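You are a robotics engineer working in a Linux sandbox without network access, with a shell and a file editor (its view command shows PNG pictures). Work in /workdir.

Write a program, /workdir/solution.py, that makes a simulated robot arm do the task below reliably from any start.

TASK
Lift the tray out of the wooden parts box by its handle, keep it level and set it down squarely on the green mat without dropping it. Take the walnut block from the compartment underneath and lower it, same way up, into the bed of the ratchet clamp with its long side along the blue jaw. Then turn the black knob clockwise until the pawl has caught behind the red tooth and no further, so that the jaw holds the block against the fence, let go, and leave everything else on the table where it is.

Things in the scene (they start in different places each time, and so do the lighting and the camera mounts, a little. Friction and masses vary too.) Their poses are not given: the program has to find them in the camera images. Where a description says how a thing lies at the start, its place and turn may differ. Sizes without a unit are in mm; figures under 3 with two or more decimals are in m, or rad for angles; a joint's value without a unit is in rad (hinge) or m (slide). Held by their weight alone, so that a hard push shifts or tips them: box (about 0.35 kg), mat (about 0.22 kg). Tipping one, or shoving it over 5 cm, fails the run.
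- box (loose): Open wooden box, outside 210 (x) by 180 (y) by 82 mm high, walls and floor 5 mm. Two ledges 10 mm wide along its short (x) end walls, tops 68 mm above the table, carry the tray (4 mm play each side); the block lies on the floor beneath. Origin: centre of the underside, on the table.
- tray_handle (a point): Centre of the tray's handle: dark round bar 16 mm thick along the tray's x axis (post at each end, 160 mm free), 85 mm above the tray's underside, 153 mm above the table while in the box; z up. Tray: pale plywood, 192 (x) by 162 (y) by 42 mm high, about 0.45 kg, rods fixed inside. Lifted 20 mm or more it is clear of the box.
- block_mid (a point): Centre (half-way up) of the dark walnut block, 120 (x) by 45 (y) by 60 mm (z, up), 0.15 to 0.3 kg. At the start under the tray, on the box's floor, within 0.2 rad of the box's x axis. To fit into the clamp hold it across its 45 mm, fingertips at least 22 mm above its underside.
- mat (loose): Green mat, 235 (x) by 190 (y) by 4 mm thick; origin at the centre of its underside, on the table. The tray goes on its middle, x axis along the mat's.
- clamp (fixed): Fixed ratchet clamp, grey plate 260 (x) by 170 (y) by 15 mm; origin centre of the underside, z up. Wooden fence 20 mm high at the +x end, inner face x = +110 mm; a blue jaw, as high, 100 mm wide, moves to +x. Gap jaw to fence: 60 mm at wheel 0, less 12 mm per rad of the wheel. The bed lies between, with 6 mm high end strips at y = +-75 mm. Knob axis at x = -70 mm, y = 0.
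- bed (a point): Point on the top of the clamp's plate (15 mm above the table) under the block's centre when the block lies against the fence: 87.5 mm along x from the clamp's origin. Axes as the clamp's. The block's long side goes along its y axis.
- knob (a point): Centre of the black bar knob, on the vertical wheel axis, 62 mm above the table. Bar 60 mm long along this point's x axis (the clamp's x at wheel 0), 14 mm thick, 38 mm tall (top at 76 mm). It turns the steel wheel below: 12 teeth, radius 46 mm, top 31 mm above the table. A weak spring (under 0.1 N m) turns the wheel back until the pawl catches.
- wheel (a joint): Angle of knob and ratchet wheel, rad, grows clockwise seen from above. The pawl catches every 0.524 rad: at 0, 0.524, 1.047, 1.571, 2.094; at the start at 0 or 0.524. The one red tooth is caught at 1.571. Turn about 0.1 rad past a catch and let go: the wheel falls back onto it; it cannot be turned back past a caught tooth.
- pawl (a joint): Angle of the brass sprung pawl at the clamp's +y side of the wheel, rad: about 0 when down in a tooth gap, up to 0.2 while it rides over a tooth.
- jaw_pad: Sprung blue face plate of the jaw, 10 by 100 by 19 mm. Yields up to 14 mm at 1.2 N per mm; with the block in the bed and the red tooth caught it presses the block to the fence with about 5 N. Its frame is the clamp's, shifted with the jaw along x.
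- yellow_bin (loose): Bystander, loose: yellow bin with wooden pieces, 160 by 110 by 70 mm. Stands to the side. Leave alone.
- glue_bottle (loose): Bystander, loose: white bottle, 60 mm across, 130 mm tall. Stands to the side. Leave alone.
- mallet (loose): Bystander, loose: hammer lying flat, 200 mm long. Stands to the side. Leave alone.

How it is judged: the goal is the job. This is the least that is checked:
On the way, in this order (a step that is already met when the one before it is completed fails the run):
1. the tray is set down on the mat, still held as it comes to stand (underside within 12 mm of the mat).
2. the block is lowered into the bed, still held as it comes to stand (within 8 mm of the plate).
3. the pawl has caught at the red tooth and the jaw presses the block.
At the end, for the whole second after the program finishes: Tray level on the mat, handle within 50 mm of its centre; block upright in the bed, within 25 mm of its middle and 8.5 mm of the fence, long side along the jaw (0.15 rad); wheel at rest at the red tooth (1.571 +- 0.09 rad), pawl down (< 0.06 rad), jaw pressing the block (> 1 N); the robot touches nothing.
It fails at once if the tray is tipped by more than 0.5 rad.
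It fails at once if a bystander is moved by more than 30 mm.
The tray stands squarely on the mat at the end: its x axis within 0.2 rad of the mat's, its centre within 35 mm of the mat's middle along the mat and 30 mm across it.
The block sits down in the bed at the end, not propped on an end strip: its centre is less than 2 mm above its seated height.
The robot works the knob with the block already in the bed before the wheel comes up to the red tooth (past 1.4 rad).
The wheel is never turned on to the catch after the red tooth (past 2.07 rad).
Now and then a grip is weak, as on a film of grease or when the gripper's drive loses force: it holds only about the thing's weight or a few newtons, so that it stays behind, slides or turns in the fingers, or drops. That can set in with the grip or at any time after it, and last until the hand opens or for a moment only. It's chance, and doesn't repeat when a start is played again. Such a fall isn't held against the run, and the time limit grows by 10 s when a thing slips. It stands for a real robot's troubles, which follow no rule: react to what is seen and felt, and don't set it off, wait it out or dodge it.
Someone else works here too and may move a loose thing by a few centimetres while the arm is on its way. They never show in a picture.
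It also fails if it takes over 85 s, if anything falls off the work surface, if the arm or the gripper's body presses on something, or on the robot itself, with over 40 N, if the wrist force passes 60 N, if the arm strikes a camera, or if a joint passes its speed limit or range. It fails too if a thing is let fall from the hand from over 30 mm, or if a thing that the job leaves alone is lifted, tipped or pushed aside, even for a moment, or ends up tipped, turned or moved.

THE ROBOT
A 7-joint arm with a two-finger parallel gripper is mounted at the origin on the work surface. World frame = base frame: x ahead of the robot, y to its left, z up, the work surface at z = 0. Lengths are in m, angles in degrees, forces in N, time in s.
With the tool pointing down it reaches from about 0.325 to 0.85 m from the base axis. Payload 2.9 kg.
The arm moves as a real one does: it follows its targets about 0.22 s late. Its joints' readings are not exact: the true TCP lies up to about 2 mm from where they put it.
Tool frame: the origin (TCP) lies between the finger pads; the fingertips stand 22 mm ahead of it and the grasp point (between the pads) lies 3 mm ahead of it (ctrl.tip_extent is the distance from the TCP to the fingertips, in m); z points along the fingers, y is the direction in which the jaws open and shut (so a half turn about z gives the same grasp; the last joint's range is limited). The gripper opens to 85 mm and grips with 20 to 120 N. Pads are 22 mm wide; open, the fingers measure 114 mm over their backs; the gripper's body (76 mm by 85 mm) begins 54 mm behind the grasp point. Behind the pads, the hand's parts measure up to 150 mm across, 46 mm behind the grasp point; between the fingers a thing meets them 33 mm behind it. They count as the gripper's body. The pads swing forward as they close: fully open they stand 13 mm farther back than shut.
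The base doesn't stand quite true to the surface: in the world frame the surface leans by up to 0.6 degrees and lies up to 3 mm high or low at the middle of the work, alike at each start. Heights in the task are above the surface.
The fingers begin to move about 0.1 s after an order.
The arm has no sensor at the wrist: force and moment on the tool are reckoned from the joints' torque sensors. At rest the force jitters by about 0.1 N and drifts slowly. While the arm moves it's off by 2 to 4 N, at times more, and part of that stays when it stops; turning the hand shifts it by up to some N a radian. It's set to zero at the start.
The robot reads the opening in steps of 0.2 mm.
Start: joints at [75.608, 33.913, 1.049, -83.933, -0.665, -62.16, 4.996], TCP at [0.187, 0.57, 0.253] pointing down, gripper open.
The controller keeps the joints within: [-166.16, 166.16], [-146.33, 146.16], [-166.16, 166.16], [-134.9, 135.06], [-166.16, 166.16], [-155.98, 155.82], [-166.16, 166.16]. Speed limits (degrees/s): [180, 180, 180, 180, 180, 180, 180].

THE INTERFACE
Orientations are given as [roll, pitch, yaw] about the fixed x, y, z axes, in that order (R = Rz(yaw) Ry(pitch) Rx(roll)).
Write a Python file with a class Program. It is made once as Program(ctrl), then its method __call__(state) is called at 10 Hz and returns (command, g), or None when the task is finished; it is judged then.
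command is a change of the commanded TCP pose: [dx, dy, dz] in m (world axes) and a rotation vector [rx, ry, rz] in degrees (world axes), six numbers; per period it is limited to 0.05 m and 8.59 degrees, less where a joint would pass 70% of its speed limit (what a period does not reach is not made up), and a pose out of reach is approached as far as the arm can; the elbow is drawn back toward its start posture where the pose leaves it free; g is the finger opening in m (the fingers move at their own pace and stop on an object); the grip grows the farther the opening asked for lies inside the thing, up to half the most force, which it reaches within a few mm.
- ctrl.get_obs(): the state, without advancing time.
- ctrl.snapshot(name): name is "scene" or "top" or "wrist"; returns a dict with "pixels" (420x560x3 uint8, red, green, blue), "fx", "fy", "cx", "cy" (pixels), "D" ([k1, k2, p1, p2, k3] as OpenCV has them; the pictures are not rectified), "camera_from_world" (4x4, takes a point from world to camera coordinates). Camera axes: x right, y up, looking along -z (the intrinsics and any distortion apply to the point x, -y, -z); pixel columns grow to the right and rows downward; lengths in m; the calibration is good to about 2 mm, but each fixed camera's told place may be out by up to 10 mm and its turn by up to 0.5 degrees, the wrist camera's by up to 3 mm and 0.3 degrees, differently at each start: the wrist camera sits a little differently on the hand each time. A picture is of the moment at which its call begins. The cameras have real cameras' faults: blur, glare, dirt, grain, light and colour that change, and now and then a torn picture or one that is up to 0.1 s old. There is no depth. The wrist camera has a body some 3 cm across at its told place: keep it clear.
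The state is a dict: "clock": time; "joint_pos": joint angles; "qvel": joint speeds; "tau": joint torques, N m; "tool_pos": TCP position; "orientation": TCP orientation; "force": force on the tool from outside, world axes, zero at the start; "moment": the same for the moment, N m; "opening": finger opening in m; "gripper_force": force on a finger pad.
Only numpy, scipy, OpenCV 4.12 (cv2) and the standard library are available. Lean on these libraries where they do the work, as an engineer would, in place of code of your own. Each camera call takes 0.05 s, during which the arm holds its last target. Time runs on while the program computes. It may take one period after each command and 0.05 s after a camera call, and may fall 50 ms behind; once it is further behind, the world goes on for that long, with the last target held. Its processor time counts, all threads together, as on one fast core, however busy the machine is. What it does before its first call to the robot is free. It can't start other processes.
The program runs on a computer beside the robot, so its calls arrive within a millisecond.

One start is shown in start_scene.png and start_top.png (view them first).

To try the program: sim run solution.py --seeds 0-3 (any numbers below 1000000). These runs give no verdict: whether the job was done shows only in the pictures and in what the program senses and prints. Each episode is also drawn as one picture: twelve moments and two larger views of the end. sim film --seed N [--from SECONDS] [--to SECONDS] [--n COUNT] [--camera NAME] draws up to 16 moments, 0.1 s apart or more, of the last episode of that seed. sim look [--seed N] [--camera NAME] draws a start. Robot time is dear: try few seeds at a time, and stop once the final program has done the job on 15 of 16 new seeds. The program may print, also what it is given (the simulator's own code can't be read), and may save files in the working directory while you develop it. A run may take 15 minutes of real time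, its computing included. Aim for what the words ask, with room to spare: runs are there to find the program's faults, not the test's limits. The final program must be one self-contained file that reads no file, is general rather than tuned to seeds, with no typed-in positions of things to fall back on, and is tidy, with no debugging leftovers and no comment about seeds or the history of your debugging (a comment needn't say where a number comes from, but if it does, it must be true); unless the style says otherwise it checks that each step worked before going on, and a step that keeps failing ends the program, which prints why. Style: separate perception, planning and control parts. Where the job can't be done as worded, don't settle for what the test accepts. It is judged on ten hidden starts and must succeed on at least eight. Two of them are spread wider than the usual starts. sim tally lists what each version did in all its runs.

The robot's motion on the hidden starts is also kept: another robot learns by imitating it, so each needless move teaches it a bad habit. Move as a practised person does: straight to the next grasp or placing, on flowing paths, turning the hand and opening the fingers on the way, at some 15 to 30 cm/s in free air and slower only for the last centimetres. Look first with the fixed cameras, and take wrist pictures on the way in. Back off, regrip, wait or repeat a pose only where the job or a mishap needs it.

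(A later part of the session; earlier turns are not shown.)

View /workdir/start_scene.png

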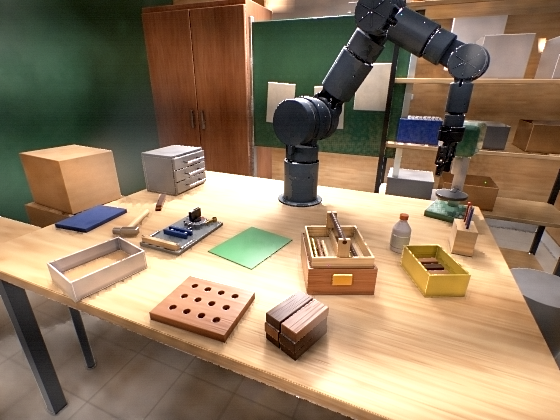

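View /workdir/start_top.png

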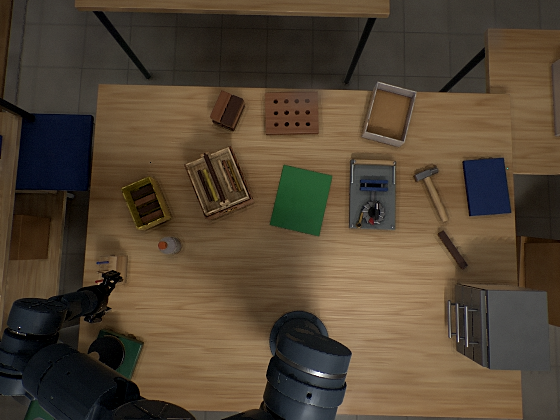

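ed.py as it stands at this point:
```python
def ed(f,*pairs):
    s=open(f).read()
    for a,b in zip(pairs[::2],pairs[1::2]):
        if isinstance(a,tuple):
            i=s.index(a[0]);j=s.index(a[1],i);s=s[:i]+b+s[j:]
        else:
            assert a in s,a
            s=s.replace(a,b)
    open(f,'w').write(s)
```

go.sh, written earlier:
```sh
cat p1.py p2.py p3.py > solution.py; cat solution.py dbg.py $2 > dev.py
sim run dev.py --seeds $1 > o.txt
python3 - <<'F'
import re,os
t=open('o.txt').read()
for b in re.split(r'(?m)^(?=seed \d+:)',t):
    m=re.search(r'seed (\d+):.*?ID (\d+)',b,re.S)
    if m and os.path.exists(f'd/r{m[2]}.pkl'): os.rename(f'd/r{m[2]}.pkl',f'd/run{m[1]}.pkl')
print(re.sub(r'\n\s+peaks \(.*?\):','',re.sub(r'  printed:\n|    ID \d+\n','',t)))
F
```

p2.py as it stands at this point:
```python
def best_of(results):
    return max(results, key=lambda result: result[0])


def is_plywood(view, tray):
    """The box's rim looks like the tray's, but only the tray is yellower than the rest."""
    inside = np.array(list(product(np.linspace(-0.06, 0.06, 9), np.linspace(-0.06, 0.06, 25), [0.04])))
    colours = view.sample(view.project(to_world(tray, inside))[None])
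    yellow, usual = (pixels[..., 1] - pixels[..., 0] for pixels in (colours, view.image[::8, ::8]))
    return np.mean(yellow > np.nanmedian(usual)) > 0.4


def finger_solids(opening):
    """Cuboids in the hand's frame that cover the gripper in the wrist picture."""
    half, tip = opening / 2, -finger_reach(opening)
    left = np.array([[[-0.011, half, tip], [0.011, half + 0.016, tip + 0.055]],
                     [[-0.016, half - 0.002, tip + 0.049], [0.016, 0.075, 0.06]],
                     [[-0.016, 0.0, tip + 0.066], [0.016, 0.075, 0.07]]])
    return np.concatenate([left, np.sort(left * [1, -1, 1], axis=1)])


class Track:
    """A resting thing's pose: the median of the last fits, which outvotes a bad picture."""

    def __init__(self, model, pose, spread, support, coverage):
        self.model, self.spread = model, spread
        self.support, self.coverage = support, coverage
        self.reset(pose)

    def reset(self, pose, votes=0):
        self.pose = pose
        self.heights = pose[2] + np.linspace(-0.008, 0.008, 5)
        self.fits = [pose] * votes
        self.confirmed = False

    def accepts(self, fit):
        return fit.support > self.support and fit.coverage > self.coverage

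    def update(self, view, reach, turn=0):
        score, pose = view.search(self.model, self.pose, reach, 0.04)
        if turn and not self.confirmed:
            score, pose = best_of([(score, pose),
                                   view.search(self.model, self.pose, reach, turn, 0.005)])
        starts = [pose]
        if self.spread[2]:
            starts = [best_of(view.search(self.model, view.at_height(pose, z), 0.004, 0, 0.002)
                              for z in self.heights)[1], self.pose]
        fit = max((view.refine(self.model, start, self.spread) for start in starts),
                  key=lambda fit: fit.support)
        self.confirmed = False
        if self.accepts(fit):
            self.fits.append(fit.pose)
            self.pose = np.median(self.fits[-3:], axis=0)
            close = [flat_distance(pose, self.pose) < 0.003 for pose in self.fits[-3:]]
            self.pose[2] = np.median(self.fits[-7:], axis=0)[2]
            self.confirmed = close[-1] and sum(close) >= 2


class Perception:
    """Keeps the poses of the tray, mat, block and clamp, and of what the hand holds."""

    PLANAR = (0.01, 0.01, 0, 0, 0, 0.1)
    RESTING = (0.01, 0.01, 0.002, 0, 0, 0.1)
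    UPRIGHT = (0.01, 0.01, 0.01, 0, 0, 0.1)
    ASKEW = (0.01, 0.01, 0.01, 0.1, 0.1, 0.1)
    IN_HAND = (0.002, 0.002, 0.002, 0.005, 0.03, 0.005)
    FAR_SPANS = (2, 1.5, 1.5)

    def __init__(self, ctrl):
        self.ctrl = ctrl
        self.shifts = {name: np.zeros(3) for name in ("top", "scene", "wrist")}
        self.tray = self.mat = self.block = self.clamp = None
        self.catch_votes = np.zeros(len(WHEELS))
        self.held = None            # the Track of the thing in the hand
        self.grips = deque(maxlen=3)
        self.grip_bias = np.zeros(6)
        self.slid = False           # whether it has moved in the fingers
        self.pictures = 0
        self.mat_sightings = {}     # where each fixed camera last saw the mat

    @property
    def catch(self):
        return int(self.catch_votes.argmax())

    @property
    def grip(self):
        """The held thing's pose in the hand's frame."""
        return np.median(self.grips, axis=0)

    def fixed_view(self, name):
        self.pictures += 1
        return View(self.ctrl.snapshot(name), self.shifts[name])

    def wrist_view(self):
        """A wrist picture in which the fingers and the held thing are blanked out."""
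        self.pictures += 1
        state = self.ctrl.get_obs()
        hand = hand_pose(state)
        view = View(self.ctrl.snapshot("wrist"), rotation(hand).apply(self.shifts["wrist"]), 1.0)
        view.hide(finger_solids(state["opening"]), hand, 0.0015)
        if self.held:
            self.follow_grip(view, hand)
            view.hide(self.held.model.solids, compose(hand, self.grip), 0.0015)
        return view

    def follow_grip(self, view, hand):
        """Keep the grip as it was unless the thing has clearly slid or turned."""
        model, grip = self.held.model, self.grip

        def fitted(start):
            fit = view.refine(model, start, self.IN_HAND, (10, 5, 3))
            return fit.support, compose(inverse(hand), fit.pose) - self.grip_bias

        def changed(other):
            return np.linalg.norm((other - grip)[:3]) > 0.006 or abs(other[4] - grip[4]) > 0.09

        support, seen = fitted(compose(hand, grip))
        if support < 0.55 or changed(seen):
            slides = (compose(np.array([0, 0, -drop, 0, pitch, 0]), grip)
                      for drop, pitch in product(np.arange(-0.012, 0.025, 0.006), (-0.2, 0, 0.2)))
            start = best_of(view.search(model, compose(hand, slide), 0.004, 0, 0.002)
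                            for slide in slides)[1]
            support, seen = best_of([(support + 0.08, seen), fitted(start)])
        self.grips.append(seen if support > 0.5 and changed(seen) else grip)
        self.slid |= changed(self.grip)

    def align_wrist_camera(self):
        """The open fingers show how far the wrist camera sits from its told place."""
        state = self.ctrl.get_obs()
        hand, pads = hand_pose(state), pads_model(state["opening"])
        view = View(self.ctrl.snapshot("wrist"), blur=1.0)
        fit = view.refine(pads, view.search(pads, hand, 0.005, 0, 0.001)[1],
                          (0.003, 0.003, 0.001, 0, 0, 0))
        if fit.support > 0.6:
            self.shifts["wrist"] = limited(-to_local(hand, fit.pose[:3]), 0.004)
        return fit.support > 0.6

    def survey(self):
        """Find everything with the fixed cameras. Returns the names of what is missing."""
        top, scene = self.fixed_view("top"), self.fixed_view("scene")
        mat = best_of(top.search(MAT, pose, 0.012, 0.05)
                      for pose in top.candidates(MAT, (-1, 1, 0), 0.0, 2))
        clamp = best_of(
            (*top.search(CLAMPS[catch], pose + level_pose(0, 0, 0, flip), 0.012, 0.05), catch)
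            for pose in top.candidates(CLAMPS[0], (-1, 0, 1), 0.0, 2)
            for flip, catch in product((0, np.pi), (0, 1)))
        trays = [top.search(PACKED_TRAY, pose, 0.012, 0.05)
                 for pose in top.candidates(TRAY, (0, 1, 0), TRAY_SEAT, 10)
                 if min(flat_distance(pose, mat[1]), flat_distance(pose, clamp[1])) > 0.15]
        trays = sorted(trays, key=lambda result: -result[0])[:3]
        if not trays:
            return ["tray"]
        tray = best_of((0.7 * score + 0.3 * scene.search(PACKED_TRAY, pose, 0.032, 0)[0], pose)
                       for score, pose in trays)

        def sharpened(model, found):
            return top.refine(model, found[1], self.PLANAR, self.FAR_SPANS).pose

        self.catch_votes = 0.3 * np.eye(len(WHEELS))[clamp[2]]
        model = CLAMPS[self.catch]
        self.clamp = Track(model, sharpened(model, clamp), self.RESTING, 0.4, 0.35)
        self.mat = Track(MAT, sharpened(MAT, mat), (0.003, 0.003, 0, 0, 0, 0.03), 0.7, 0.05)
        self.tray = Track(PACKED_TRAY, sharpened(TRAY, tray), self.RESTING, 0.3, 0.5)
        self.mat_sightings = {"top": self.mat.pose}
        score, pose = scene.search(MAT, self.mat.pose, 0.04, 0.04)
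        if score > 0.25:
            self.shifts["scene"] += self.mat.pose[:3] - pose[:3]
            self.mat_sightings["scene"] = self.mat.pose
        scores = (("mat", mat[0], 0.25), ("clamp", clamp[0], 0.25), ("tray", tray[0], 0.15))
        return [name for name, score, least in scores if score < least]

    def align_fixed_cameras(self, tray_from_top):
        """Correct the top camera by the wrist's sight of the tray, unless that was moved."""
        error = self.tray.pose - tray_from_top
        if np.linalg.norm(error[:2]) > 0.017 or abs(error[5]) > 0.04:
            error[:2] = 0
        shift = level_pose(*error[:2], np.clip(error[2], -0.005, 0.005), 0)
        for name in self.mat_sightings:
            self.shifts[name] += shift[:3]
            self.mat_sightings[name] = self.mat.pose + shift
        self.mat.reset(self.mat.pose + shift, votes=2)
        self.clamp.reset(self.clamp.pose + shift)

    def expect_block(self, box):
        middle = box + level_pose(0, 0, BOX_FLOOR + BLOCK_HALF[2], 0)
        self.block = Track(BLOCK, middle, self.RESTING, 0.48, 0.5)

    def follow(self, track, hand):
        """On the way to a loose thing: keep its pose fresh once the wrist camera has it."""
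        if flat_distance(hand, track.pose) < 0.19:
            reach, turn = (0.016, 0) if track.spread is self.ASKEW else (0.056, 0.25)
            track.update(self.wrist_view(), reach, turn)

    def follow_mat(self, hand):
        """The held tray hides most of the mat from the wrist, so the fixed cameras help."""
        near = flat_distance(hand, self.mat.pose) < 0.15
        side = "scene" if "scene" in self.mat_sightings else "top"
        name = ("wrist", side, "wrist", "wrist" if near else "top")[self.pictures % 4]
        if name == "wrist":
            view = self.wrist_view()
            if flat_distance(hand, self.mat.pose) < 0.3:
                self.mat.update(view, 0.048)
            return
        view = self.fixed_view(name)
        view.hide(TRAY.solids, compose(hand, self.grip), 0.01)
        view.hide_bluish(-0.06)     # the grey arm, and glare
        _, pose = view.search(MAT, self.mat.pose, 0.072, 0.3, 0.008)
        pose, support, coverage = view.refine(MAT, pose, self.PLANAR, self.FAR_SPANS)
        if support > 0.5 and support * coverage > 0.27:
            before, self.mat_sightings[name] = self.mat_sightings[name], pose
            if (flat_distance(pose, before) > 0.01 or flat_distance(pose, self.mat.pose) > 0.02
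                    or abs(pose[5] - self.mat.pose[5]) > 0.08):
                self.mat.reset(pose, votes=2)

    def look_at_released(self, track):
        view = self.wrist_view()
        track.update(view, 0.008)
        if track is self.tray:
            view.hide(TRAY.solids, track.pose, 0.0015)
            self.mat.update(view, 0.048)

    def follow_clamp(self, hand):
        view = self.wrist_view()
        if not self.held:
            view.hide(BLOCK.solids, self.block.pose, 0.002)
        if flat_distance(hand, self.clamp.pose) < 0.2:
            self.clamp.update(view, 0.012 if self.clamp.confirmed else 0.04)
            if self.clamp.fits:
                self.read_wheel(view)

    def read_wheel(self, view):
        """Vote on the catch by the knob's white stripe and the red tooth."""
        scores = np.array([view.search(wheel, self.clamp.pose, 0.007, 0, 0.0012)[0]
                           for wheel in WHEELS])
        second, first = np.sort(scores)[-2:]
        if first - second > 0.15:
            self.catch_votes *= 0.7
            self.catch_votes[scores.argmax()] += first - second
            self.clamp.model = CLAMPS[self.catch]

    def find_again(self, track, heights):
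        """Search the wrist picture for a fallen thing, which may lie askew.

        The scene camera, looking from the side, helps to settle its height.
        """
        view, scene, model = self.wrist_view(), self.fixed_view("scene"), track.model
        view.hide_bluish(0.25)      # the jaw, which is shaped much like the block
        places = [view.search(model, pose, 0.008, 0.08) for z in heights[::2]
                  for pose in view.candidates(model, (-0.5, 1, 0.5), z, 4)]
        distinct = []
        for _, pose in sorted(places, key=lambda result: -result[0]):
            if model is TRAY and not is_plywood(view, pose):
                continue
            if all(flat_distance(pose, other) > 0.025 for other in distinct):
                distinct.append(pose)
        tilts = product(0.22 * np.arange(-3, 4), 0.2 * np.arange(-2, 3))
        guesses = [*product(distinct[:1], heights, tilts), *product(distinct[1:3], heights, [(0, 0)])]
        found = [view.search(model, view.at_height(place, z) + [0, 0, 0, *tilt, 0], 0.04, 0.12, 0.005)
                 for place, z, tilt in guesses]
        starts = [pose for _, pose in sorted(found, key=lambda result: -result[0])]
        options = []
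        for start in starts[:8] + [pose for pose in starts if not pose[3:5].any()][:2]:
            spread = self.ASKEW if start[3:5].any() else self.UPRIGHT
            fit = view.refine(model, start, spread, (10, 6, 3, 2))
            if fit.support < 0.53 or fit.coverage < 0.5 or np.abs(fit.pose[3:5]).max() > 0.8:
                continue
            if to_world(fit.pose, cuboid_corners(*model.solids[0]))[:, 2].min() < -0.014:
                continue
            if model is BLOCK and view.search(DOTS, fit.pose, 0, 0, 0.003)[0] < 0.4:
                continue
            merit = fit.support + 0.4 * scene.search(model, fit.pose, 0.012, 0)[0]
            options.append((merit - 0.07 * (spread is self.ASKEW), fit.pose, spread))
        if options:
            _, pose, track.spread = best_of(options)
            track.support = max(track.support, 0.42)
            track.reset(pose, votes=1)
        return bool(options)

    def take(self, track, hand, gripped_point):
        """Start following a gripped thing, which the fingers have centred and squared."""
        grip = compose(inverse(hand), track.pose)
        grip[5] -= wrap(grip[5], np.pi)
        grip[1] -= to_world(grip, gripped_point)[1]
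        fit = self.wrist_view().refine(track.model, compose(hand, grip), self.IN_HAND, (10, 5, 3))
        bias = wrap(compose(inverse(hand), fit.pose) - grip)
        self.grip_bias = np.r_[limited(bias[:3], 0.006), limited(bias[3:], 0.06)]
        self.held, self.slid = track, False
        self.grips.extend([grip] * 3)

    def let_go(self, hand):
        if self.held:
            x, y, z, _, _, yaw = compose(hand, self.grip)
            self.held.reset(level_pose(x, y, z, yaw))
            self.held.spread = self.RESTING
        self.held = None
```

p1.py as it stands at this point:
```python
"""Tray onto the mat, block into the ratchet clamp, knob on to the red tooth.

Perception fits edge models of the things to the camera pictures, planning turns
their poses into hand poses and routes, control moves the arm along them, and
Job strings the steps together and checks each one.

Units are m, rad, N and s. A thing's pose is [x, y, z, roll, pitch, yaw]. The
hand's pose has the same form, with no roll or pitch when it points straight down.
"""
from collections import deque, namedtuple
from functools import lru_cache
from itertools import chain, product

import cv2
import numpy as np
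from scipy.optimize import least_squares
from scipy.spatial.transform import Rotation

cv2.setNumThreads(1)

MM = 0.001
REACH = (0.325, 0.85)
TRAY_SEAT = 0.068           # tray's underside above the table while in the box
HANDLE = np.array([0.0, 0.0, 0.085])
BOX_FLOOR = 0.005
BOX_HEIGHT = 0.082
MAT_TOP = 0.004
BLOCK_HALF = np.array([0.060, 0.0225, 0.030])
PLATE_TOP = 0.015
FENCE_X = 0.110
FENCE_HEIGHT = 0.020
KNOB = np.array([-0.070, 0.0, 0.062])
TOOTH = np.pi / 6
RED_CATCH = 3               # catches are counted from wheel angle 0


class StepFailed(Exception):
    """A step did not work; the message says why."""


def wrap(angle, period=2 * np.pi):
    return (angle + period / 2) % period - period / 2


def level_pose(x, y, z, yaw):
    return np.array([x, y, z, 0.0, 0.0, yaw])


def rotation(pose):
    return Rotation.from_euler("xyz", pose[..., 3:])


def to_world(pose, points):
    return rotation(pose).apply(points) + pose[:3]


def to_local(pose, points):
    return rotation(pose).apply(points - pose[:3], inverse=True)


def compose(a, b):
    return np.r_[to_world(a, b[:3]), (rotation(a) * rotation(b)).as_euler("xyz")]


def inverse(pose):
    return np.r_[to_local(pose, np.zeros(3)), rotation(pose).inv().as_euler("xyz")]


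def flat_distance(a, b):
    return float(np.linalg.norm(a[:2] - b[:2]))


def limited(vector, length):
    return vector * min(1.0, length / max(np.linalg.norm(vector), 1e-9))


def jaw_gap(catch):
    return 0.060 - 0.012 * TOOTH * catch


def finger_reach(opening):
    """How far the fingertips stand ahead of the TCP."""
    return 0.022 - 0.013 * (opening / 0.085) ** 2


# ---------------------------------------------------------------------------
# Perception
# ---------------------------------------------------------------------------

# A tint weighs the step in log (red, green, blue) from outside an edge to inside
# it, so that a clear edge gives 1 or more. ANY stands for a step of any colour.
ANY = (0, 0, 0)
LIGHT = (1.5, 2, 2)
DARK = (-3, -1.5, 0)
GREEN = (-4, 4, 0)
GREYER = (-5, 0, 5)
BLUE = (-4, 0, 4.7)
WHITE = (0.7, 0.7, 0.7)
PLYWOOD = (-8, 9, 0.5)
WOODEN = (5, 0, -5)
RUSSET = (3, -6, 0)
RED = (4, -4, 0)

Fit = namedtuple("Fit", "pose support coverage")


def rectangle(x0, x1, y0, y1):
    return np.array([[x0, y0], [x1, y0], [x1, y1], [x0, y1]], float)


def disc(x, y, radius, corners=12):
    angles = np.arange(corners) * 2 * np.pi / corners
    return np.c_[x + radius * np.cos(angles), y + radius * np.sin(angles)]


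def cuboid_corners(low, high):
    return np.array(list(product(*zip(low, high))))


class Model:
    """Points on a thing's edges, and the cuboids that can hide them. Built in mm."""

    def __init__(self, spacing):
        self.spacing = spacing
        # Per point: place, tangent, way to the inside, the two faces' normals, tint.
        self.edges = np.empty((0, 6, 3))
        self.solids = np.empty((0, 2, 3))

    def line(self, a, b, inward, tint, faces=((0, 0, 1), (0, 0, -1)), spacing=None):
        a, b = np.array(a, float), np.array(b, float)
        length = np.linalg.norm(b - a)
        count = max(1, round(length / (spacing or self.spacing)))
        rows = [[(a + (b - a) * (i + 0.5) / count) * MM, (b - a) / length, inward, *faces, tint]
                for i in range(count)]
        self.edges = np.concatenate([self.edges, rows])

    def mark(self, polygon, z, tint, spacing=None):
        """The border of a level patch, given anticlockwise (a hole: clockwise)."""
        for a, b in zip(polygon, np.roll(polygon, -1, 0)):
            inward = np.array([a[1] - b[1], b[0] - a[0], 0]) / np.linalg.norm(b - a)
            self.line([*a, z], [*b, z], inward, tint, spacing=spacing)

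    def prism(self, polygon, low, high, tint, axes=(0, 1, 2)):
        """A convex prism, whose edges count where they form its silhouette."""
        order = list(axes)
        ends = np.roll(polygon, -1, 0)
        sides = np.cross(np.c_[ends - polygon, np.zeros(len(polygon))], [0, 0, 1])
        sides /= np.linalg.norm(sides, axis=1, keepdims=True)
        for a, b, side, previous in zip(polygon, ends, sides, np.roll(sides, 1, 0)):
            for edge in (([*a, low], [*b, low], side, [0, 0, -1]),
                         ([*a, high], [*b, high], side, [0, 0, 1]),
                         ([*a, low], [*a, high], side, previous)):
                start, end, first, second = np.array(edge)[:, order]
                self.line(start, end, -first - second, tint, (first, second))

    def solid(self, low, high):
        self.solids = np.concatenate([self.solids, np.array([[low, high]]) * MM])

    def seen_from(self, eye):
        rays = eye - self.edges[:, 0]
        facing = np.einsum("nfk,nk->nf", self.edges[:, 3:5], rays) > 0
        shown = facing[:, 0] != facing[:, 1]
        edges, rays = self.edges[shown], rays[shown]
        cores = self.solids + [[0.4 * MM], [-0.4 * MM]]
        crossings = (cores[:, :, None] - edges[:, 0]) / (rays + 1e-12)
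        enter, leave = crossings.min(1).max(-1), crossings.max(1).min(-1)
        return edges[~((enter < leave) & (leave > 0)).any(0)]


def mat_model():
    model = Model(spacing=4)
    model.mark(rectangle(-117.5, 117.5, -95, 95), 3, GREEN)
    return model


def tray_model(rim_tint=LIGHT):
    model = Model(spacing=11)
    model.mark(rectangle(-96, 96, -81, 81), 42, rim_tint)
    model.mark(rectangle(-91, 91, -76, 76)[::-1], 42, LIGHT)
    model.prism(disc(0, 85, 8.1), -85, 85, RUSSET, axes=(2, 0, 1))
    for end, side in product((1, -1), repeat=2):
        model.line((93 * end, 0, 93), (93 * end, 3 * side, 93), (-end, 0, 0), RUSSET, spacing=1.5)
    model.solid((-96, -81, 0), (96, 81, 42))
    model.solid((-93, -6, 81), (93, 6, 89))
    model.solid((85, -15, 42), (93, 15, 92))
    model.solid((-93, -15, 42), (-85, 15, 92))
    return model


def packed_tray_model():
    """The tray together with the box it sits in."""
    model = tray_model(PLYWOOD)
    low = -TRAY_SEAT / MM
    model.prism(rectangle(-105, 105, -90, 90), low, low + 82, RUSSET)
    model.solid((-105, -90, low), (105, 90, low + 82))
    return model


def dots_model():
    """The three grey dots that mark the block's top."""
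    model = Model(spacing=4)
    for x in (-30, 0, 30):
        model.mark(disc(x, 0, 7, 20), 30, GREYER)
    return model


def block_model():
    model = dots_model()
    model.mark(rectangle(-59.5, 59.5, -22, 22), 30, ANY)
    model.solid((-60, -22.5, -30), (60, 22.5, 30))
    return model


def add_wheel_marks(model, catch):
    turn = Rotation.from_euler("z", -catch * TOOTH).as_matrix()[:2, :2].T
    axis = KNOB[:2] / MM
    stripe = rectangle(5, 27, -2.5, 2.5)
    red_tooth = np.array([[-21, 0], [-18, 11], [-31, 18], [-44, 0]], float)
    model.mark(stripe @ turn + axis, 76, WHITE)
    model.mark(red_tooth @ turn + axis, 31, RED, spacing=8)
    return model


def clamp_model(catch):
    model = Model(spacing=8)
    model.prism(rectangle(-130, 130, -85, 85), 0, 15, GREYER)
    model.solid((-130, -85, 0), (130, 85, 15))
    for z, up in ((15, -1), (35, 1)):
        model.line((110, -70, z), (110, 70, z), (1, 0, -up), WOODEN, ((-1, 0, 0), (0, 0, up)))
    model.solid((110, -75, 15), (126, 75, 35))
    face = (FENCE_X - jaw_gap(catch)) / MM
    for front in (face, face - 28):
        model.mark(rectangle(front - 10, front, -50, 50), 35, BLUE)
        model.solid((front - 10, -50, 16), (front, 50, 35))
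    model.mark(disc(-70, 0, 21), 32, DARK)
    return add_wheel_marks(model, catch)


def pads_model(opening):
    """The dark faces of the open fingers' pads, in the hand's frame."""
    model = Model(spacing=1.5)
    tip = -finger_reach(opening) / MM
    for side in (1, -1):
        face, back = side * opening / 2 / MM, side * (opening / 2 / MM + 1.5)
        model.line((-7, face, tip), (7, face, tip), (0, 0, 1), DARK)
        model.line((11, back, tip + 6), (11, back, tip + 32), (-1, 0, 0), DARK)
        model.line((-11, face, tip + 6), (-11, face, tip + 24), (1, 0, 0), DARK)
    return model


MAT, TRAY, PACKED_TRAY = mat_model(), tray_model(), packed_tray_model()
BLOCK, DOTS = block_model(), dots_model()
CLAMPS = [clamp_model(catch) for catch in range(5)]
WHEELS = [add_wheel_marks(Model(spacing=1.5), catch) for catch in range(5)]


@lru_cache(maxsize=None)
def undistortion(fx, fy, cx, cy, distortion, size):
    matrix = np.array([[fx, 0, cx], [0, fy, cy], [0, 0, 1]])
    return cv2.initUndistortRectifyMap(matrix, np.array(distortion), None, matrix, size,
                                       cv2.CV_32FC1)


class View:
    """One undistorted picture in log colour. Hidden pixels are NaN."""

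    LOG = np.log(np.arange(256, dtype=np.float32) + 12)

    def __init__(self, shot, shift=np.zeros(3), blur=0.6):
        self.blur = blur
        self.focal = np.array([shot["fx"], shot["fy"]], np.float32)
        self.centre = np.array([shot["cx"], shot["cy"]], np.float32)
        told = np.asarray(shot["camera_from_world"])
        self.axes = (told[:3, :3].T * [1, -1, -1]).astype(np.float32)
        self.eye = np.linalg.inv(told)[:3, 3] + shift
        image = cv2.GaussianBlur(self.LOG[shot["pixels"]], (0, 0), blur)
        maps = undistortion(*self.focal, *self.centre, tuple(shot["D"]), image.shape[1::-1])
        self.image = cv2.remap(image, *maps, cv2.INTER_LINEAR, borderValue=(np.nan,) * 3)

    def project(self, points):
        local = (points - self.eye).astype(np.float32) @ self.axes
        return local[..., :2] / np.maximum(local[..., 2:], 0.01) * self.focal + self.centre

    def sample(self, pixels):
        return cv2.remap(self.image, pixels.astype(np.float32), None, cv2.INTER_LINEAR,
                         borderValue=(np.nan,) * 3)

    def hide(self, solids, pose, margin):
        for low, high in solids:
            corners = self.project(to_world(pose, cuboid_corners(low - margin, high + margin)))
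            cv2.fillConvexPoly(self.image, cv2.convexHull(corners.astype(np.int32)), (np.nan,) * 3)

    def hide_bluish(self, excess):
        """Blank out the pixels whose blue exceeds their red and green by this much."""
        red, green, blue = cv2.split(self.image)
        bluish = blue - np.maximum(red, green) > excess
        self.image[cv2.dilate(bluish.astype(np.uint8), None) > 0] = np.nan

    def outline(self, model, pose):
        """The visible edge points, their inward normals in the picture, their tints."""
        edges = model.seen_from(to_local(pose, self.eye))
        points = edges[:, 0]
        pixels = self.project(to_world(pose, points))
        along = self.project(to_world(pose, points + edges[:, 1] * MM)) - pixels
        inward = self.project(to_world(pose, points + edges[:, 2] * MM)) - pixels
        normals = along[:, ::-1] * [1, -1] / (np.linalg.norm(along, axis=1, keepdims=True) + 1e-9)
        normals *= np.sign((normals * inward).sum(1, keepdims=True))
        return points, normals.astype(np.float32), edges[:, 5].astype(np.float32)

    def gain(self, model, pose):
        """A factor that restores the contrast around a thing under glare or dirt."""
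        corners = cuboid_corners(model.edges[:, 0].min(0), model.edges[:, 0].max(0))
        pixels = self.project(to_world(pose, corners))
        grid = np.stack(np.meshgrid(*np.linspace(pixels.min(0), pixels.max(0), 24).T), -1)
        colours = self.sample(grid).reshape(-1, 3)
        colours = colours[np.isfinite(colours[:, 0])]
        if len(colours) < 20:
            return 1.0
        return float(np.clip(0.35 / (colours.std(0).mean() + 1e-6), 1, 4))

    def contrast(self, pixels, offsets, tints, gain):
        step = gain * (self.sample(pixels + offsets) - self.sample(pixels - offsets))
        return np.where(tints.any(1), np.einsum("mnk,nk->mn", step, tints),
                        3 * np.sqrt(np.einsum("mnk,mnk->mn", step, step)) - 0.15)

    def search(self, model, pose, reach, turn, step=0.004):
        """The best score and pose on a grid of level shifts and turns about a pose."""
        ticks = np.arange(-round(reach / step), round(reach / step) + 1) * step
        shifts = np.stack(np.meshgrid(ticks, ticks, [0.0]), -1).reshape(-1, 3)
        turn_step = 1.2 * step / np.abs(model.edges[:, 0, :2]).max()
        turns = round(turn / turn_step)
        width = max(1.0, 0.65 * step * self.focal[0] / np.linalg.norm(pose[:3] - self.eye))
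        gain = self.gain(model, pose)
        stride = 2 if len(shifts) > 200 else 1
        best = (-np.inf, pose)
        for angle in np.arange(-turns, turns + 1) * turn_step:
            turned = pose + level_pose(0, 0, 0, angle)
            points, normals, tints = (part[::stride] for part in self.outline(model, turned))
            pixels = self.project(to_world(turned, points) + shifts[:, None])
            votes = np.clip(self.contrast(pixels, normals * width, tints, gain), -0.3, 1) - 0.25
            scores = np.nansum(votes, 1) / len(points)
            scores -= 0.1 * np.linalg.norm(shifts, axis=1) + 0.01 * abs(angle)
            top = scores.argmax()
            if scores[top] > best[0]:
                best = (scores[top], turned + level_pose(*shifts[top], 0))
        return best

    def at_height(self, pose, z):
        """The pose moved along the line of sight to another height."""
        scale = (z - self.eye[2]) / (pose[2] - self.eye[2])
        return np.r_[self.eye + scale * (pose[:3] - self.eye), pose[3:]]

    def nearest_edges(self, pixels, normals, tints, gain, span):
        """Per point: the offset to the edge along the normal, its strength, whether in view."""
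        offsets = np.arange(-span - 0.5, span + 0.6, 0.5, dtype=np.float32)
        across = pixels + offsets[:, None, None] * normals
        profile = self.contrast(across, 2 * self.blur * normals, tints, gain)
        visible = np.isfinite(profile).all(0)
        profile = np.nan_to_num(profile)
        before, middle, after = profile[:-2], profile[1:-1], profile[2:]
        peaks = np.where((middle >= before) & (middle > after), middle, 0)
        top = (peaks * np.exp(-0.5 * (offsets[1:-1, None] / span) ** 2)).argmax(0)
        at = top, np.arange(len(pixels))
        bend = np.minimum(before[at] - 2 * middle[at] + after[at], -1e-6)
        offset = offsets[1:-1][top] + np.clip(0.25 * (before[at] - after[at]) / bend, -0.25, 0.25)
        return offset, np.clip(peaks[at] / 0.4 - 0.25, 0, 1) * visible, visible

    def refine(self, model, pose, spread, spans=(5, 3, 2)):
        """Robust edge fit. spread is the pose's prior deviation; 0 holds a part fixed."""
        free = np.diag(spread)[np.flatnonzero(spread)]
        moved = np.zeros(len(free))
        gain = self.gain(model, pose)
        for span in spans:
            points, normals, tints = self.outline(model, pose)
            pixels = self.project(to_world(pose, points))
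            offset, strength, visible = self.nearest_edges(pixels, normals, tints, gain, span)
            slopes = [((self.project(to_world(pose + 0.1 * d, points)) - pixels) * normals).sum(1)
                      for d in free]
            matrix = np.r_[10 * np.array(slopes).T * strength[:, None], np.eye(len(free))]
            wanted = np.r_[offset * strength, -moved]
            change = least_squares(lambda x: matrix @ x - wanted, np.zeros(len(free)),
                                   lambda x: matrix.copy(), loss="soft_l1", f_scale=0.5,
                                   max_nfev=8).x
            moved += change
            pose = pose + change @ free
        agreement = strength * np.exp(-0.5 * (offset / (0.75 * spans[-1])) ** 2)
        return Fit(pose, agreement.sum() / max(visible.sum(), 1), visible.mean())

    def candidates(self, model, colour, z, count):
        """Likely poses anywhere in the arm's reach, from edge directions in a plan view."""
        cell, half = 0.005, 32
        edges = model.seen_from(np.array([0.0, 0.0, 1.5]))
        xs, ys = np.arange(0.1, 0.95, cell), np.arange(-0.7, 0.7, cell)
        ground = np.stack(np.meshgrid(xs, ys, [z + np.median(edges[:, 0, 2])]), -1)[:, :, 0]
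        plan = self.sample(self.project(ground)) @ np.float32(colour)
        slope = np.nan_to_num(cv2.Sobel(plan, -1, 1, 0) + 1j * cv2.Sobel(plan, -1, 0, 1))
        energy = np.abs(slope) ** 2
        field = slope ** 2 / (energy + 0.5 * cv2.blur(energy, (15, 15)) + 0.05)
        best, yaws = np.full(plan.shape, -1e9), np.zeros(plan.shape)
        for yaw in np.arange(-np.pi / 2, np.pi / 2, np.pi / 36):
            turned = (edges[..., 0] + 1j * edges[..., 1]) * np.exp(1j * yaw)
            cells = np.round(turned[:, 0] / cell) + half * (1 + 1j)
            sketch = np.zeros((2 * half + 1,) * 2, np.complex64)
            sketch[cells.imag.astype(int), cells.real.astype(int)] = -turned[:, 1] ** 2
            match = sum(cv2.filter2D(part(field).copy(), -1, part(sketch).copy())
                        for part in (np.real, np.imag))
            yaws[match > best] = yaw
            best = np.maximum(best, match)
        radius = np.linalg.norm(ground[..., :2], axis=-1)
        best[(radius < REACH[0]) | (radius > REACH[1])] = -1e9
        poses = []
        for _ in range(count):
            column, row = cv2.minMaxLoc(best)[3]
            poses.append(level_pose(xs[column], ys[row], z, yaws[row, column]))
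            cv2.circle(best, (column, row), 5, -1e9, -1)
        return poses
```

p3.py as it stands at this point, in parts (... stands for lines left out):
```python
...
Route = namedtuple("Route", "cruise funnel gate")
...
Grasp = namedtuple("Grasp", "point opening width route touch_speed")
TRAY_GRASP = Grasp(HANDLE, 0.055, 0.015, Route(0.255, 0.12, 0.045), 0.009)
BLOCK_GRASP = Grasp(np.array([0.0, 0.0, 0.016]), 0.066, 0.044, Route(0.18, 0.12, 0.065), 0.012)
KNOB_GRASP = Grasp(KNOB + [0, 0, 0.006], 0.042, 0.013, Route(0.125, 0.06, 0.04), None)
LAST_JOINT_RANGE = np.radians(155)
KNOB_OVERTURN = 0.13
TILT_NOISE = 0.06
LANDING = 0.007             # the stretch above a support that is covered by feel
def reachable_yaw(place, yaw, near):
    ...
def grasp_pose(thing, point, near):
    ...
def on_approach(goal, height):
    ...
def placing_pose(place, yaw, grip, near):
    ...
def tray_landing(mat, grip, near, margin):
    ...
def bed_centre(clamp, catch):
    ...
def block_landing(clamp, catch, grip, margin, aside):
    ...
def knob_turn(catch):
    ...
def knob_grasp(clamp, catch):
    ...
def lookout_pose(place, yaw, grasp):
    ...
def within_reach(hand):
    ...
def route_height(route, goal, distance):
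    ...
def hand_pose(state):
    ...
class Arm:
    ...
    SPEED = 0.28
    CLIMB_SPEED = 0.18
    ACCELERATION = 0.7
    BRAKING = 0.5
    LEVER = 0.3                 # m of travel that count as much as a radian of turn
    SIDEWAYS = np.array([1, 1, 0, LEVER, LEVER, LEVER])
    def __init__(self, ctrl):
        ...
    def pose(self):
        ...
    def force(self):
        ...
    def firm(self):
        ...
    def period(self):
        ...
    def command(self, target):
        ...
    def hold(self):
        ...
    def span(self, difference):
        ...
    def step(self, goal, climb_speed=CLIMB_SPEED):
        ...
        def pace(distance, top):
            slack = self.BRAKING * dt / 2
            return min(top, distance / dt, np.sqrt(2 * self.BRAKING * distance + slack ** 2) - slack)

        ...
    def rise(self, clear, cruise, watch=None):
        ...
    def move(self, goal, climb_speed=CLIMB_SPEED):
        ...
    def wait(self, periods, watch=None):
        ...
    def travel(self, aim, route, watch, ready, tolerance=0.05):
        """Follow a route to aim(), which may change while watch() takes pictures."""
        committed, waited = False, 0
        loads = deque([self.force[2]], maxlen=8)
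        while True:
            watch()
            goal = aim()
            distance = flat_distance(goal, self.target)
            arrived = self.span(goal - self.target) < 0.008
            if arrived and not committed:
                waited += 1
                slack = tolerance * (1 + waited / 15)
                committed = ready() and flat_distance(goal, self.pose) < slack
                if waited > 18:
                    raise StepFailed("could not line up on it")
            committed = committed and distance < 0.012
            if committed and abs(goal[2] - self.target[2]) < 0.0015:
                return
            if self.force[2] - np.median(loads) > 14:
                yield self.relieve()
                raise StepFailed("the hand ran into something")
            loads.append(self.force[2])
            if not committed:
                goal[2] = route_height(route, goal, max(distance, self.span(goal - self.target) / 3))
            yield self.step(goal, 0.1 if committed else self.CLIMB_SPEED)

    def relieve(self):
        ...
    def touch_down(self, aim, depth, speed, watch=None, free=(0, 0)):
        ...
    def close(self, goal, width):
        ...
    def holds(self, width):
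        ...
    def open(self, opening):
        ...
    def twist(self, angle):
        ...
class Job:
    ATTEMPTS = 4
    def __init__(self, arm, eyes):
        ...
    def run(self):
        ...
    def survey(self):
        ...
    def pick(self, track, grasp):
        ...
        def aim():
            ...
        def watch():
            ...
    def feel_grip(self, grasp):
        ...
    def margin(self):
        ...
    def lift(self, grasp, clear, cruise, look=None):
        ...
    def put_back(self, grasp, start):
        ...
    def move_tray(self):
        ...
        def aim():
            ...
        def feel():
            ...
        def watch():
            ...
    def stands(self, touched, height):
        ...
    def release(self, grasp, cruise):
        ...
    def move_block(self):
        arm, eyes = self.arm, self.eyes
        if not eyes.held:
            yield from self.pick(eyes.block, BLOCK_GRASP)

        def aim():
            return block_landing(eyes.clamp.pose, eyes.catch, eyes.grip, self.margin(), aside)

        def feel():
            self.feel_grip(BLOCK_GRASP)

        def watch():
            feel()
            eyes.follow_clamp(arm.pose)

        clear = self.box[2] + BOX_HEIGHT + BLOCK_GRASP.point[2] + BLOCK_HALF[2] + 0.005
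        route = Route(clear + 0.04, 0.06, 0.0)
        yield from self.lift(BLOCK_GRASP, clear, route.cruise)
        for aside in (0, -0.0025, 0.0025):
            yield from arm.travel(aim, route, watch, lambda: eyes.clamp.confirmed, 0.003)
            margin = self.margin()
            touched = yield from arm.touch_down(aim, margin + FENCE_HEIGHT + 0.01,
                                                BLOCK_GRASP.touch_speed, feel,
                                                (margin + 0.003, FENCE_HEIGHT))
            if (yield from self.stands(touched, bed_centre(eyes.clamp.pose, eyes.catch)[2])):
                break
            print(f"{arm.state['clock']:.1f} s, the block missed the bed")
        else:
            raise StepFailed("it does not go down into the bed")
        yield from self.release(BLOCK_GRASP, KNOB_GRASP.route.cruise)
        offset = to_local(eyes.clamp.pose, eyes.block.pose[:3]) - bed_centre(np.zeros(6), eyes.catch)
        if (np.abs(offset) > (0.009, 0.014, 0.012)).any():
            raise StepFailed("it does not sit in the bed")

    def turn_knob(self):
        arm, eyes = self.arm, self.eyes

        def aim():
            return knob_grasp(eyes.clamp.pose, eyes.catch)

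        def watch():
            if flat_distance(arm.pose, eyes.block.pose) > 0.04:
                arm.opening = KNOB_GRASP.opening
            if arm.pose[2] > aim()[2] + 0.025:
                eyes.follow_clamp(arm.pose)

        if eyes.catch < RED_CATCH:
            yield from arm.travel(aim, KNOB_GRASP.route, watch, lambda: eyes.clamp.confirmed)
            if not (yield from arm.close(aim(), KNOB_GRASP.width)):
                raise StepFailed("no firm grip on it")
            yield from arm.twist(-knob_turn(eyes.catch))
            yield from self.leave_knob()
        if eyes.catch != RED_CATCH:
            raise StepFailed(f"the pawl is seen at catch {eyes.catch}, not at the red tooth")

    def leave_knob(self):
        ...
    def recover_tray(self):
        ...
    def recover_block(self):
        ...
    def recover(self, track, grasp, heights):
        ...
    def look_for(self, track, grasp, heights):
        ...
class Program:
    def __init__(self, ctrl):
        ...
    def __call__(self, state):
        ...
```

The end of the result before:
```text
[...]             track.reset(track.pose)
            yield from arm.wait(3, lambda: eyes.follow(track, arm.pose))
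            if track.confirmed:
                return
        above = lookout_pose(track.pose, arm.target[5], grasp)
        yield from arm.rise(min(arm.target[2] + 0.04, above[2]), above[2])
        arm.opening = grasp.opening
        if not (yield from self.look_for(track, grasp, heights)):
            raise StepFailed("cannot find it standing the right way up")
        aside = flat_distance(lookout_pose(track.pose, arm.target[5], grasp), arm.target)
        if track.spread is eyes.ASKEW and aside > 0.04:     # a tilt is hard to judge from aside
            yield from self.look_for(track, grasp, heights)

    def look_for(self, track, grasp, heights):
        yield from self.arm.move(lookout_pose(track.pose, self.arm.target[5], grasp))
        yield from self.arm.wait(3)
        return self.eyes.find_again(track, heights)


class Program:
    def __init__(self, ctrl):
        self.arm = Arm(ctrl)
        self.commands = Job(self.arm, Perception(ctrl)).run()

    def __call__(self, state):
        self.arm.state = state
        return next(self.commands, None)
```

```bash
cd /workdir; python3 - <<'E'
from ed import ed
ed('p2.py',"    inside = np.array(list(product(np.linspace(-0.06, 0.06, 9), np.linspace(-0.06, 0.06, 25), [0.04])))","    ticks = np.linspace(-0.06, 0.06, 25)\n    inside = np.array(list(product(ticks, ticks, [0.04])))",
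'''which outvotes a bad picture."""
''','''which outvotes a bad picture.

    support and coverage are the least a fit needs to count. The track is steady when
    the last fits agree, and confirmed when the latest picture gave one of them.
    """
''',"* votes\n        self.confirmed = False","* votes\n        self.steady = self.confirmed = False","            self.confirmed = close[-1]","            self.steady = self.confirmed = close[-1]",
"(0.056, 0.25)","(0.064, 0.25)",
"heights, tilts), *product","heights, tilts),\n                   *product",
"        found = [view.search(model, view.at_height(place, z) + [0, 0, 0, *tilt, 0], 0.04, 0.12, 0.005)\n                 for place","        found = [view.search(model, view.at_height(place, z) + [0, 0, 0, *tilt, 0],\n                             0.04, 0.12, 0.005) for place",
"    PLANAR =","    # How far each part of a pose may be expected to change in a fit.\n    PLANAR =")
ed('p1.py','Fit = namedtuple','# support: the share of the edge points in view that lie on an edge in the picture.\n# coverage: the share of the edge points that are in view.\nFit = namedtuple')
ed('p3.py',"lambda: eyes.clamp.confirmed","lambda: eyes.clamp.steady",
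"            return min(top, distance / dt, np.sqrt(2 * self.BRAKING * distance + slack ** 2) - slack)","            stoppable = np.sqrt(2 * self.BRAKING * distance + slack ** 2) - slack\n            return min(top, distance / dt, stoppable)",
"        while True:\n            watch()","        for _ in range(100):\n            watch()",
"            arrived = self.span(goal - self.target) < 0.008\n            if arrived and","            remaining = self.span(goal - self.target)\n            if remaining < 0.008 and",
"self.span(goal - self.target) / 3","remaining / 3",
"else self.CLIMB_SPEED)\n","else self.CLIMB_SPEED)\n        raise StepFailed(\"could not reach it\")\n",
"        offset = to_local(eyes.clamp.pose, eyes.block.pose[:3]) - bed_centre(np.zeros(6), eyes.catch)","        seat = bed_centre(np.zeros(6), eyes.catch)\n        offset = to_local(eyes.clamp.pose, eyes.block.pose[:3]) - seat","+ 0.038","+ 0.04")
E
bash go.sh 100-107 | grep -v drawn; python3 sm.py $(seq 100 107)
```

View /workdir/a.png

```text
seed 100: ran (30.24 s, 0.74 s of it while the program computed) {'wrist_N': 17.51, 'joint_speed': 0.36}
    6.2 s, moving the tray: the grip gave way while lifting
    Done: tray on the mat, block in the clamp, pawl behind the red tooth.
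seed 101: ran (30.86 s, 0.61 s of it while the program computed) {'wrist_N': 19.73, 'joint_speed': 0.3}
    14.9 s, moving the block: the grip gave way while lifting
    Done: tray on the mat, block in the clamp, pawl behind the red tooth.
seed 102: ran (25.04 s, 0.64 s of it while the program computed) {'wrist_N': 27.68, 'joint_speed': 0.38}; upsets: ['mat was moved 26 mm at 5.7 s']
    Done: tray on the mat, block in the clamp, pawl behind the red tooth.
seed 103: ran (28.29 s, 0.74 s of it while the program computed) {'wrist_N': 27.41, 'joint_speed': 0.41}; upsets: ['mat was moved 18 mm at 7.9 s']
    Done: tray on the mat, block in the clamp, pawl behind the red tooth.
seed 104: ran (25.62 s, 0.72 s of it while the program computed) {'wrist_N': 19.69, 'joint_speed': 0.27}
    Done: tray on the mat, block in the clamp, pawl behind the red tooth.
seed 105: ran (25.91 s, 0.76 s of it while the program computed) {'wrist_N': 24.7, 'joint_speed': 0.33}; upsets: ['mat was moved 29 mm at 5.9 s']
    Done: tray on the mat, block in the clamp, pawl behind the red tooth.
seed 106: ran (29.7 s, 0.7 s of it while the program computed) {'wrist_N': 17.98, 'joint_speed': 0.37}
    Done: tray on the mat, block in the clamp, pawl behind the red tooth.
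seed 107: ran (25.58 s, 0.73 s of it while the program computed) {'wrist_N': 27.6, 'joint_speed': 0.39}
    Done: tray on the mat, block in the clamp, pawl behind the red tooth.
8 run

100: tray drop 5.4 F22 block drop 27.5 F18 lat 0.5..2.2 pick F6 lift F17 knob F19 | tray-mat [0.2 -2.3 -1.4] (0.7 0.7) block [85.3 -1.8 47.9 -1595] v[0.  0.  0.  1.2 0. ] cpu0.11
101: tray drop 5.9 F17 block drop 24.0 F23 lat -1.7..1.6 pick F6 lift F7 knob F23 | tray-mat [-1.4 -2.1 2.9] (0.9 0.9) block [81.5 -3.5 49.1 -1601] v[0.  0.  0.  1.2 0. ] cpu0.10
102: tray drop 7.1 F14 block drop 31.3 F31 lat -0.2..1.8 pick F3 lift F9 knob F18 | tray-mat [8.1 -25.2 211.2] (0.4 0.8) block [85.5 -0.5 41.2 -1567] v[0.  0.  0.  1.2 0. ] cpu0.09
103: tray drop 4.0 F17 block drop 27.3 F30 lat -0.3..2.0 pick F5 lift F12 knob F19 | tray-mat [-0.8 -4.3 5.5] (0.5 0.6) block [82.3 -5.0 48.7 -1571] v[0. 0. 0. 1. 0.] cpu0.10
104: tray drop 8.5 F20 block drop 27.3 F24 lat -0.6..1.5 pick F4 lift F5 knob F17 | tray-mat [-1.6 -2.4 -8.1] (0.8 0.8) block [83.8 -2.6 49.0 -1568] v[0.  0.  0.  1.2 0. ] cpu0.10
105: tray drop 6.5 F28 block drop 31.3 F14 lat -0.9..1.3 pick F6 lift F19 knob F20 | tray-mat [14.9 11.5 -10.9] (0.7 0.8) block [84.4 -4.1 45.3 -1587] v[0.  0.  0.  1.2 0. ] cpu0.10
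106: tray drop 4.9 F18 block drop 24.1 F20 lat -0.9..1.7 pick F6 lift F7 knob F16 | tray-mat [-2.2 -1.9 -4.0] (0.9 0.8) block [83.0 -2.2 45.3 -1579] v[0.  0.  0.  1.2 0. ] cpu0.10
107: tray drop 6.4 F29 block drop 26.6 F23 lat -0.7..1.5 pick F5 lift F9 knob F17 | tray-mat [-1.8 1.6 -8.2] (1.0 0.9) block [84.8 -2.8 44.6 -1572] v[0.  0.  0.  1.1 0. ] cpu0.12
```

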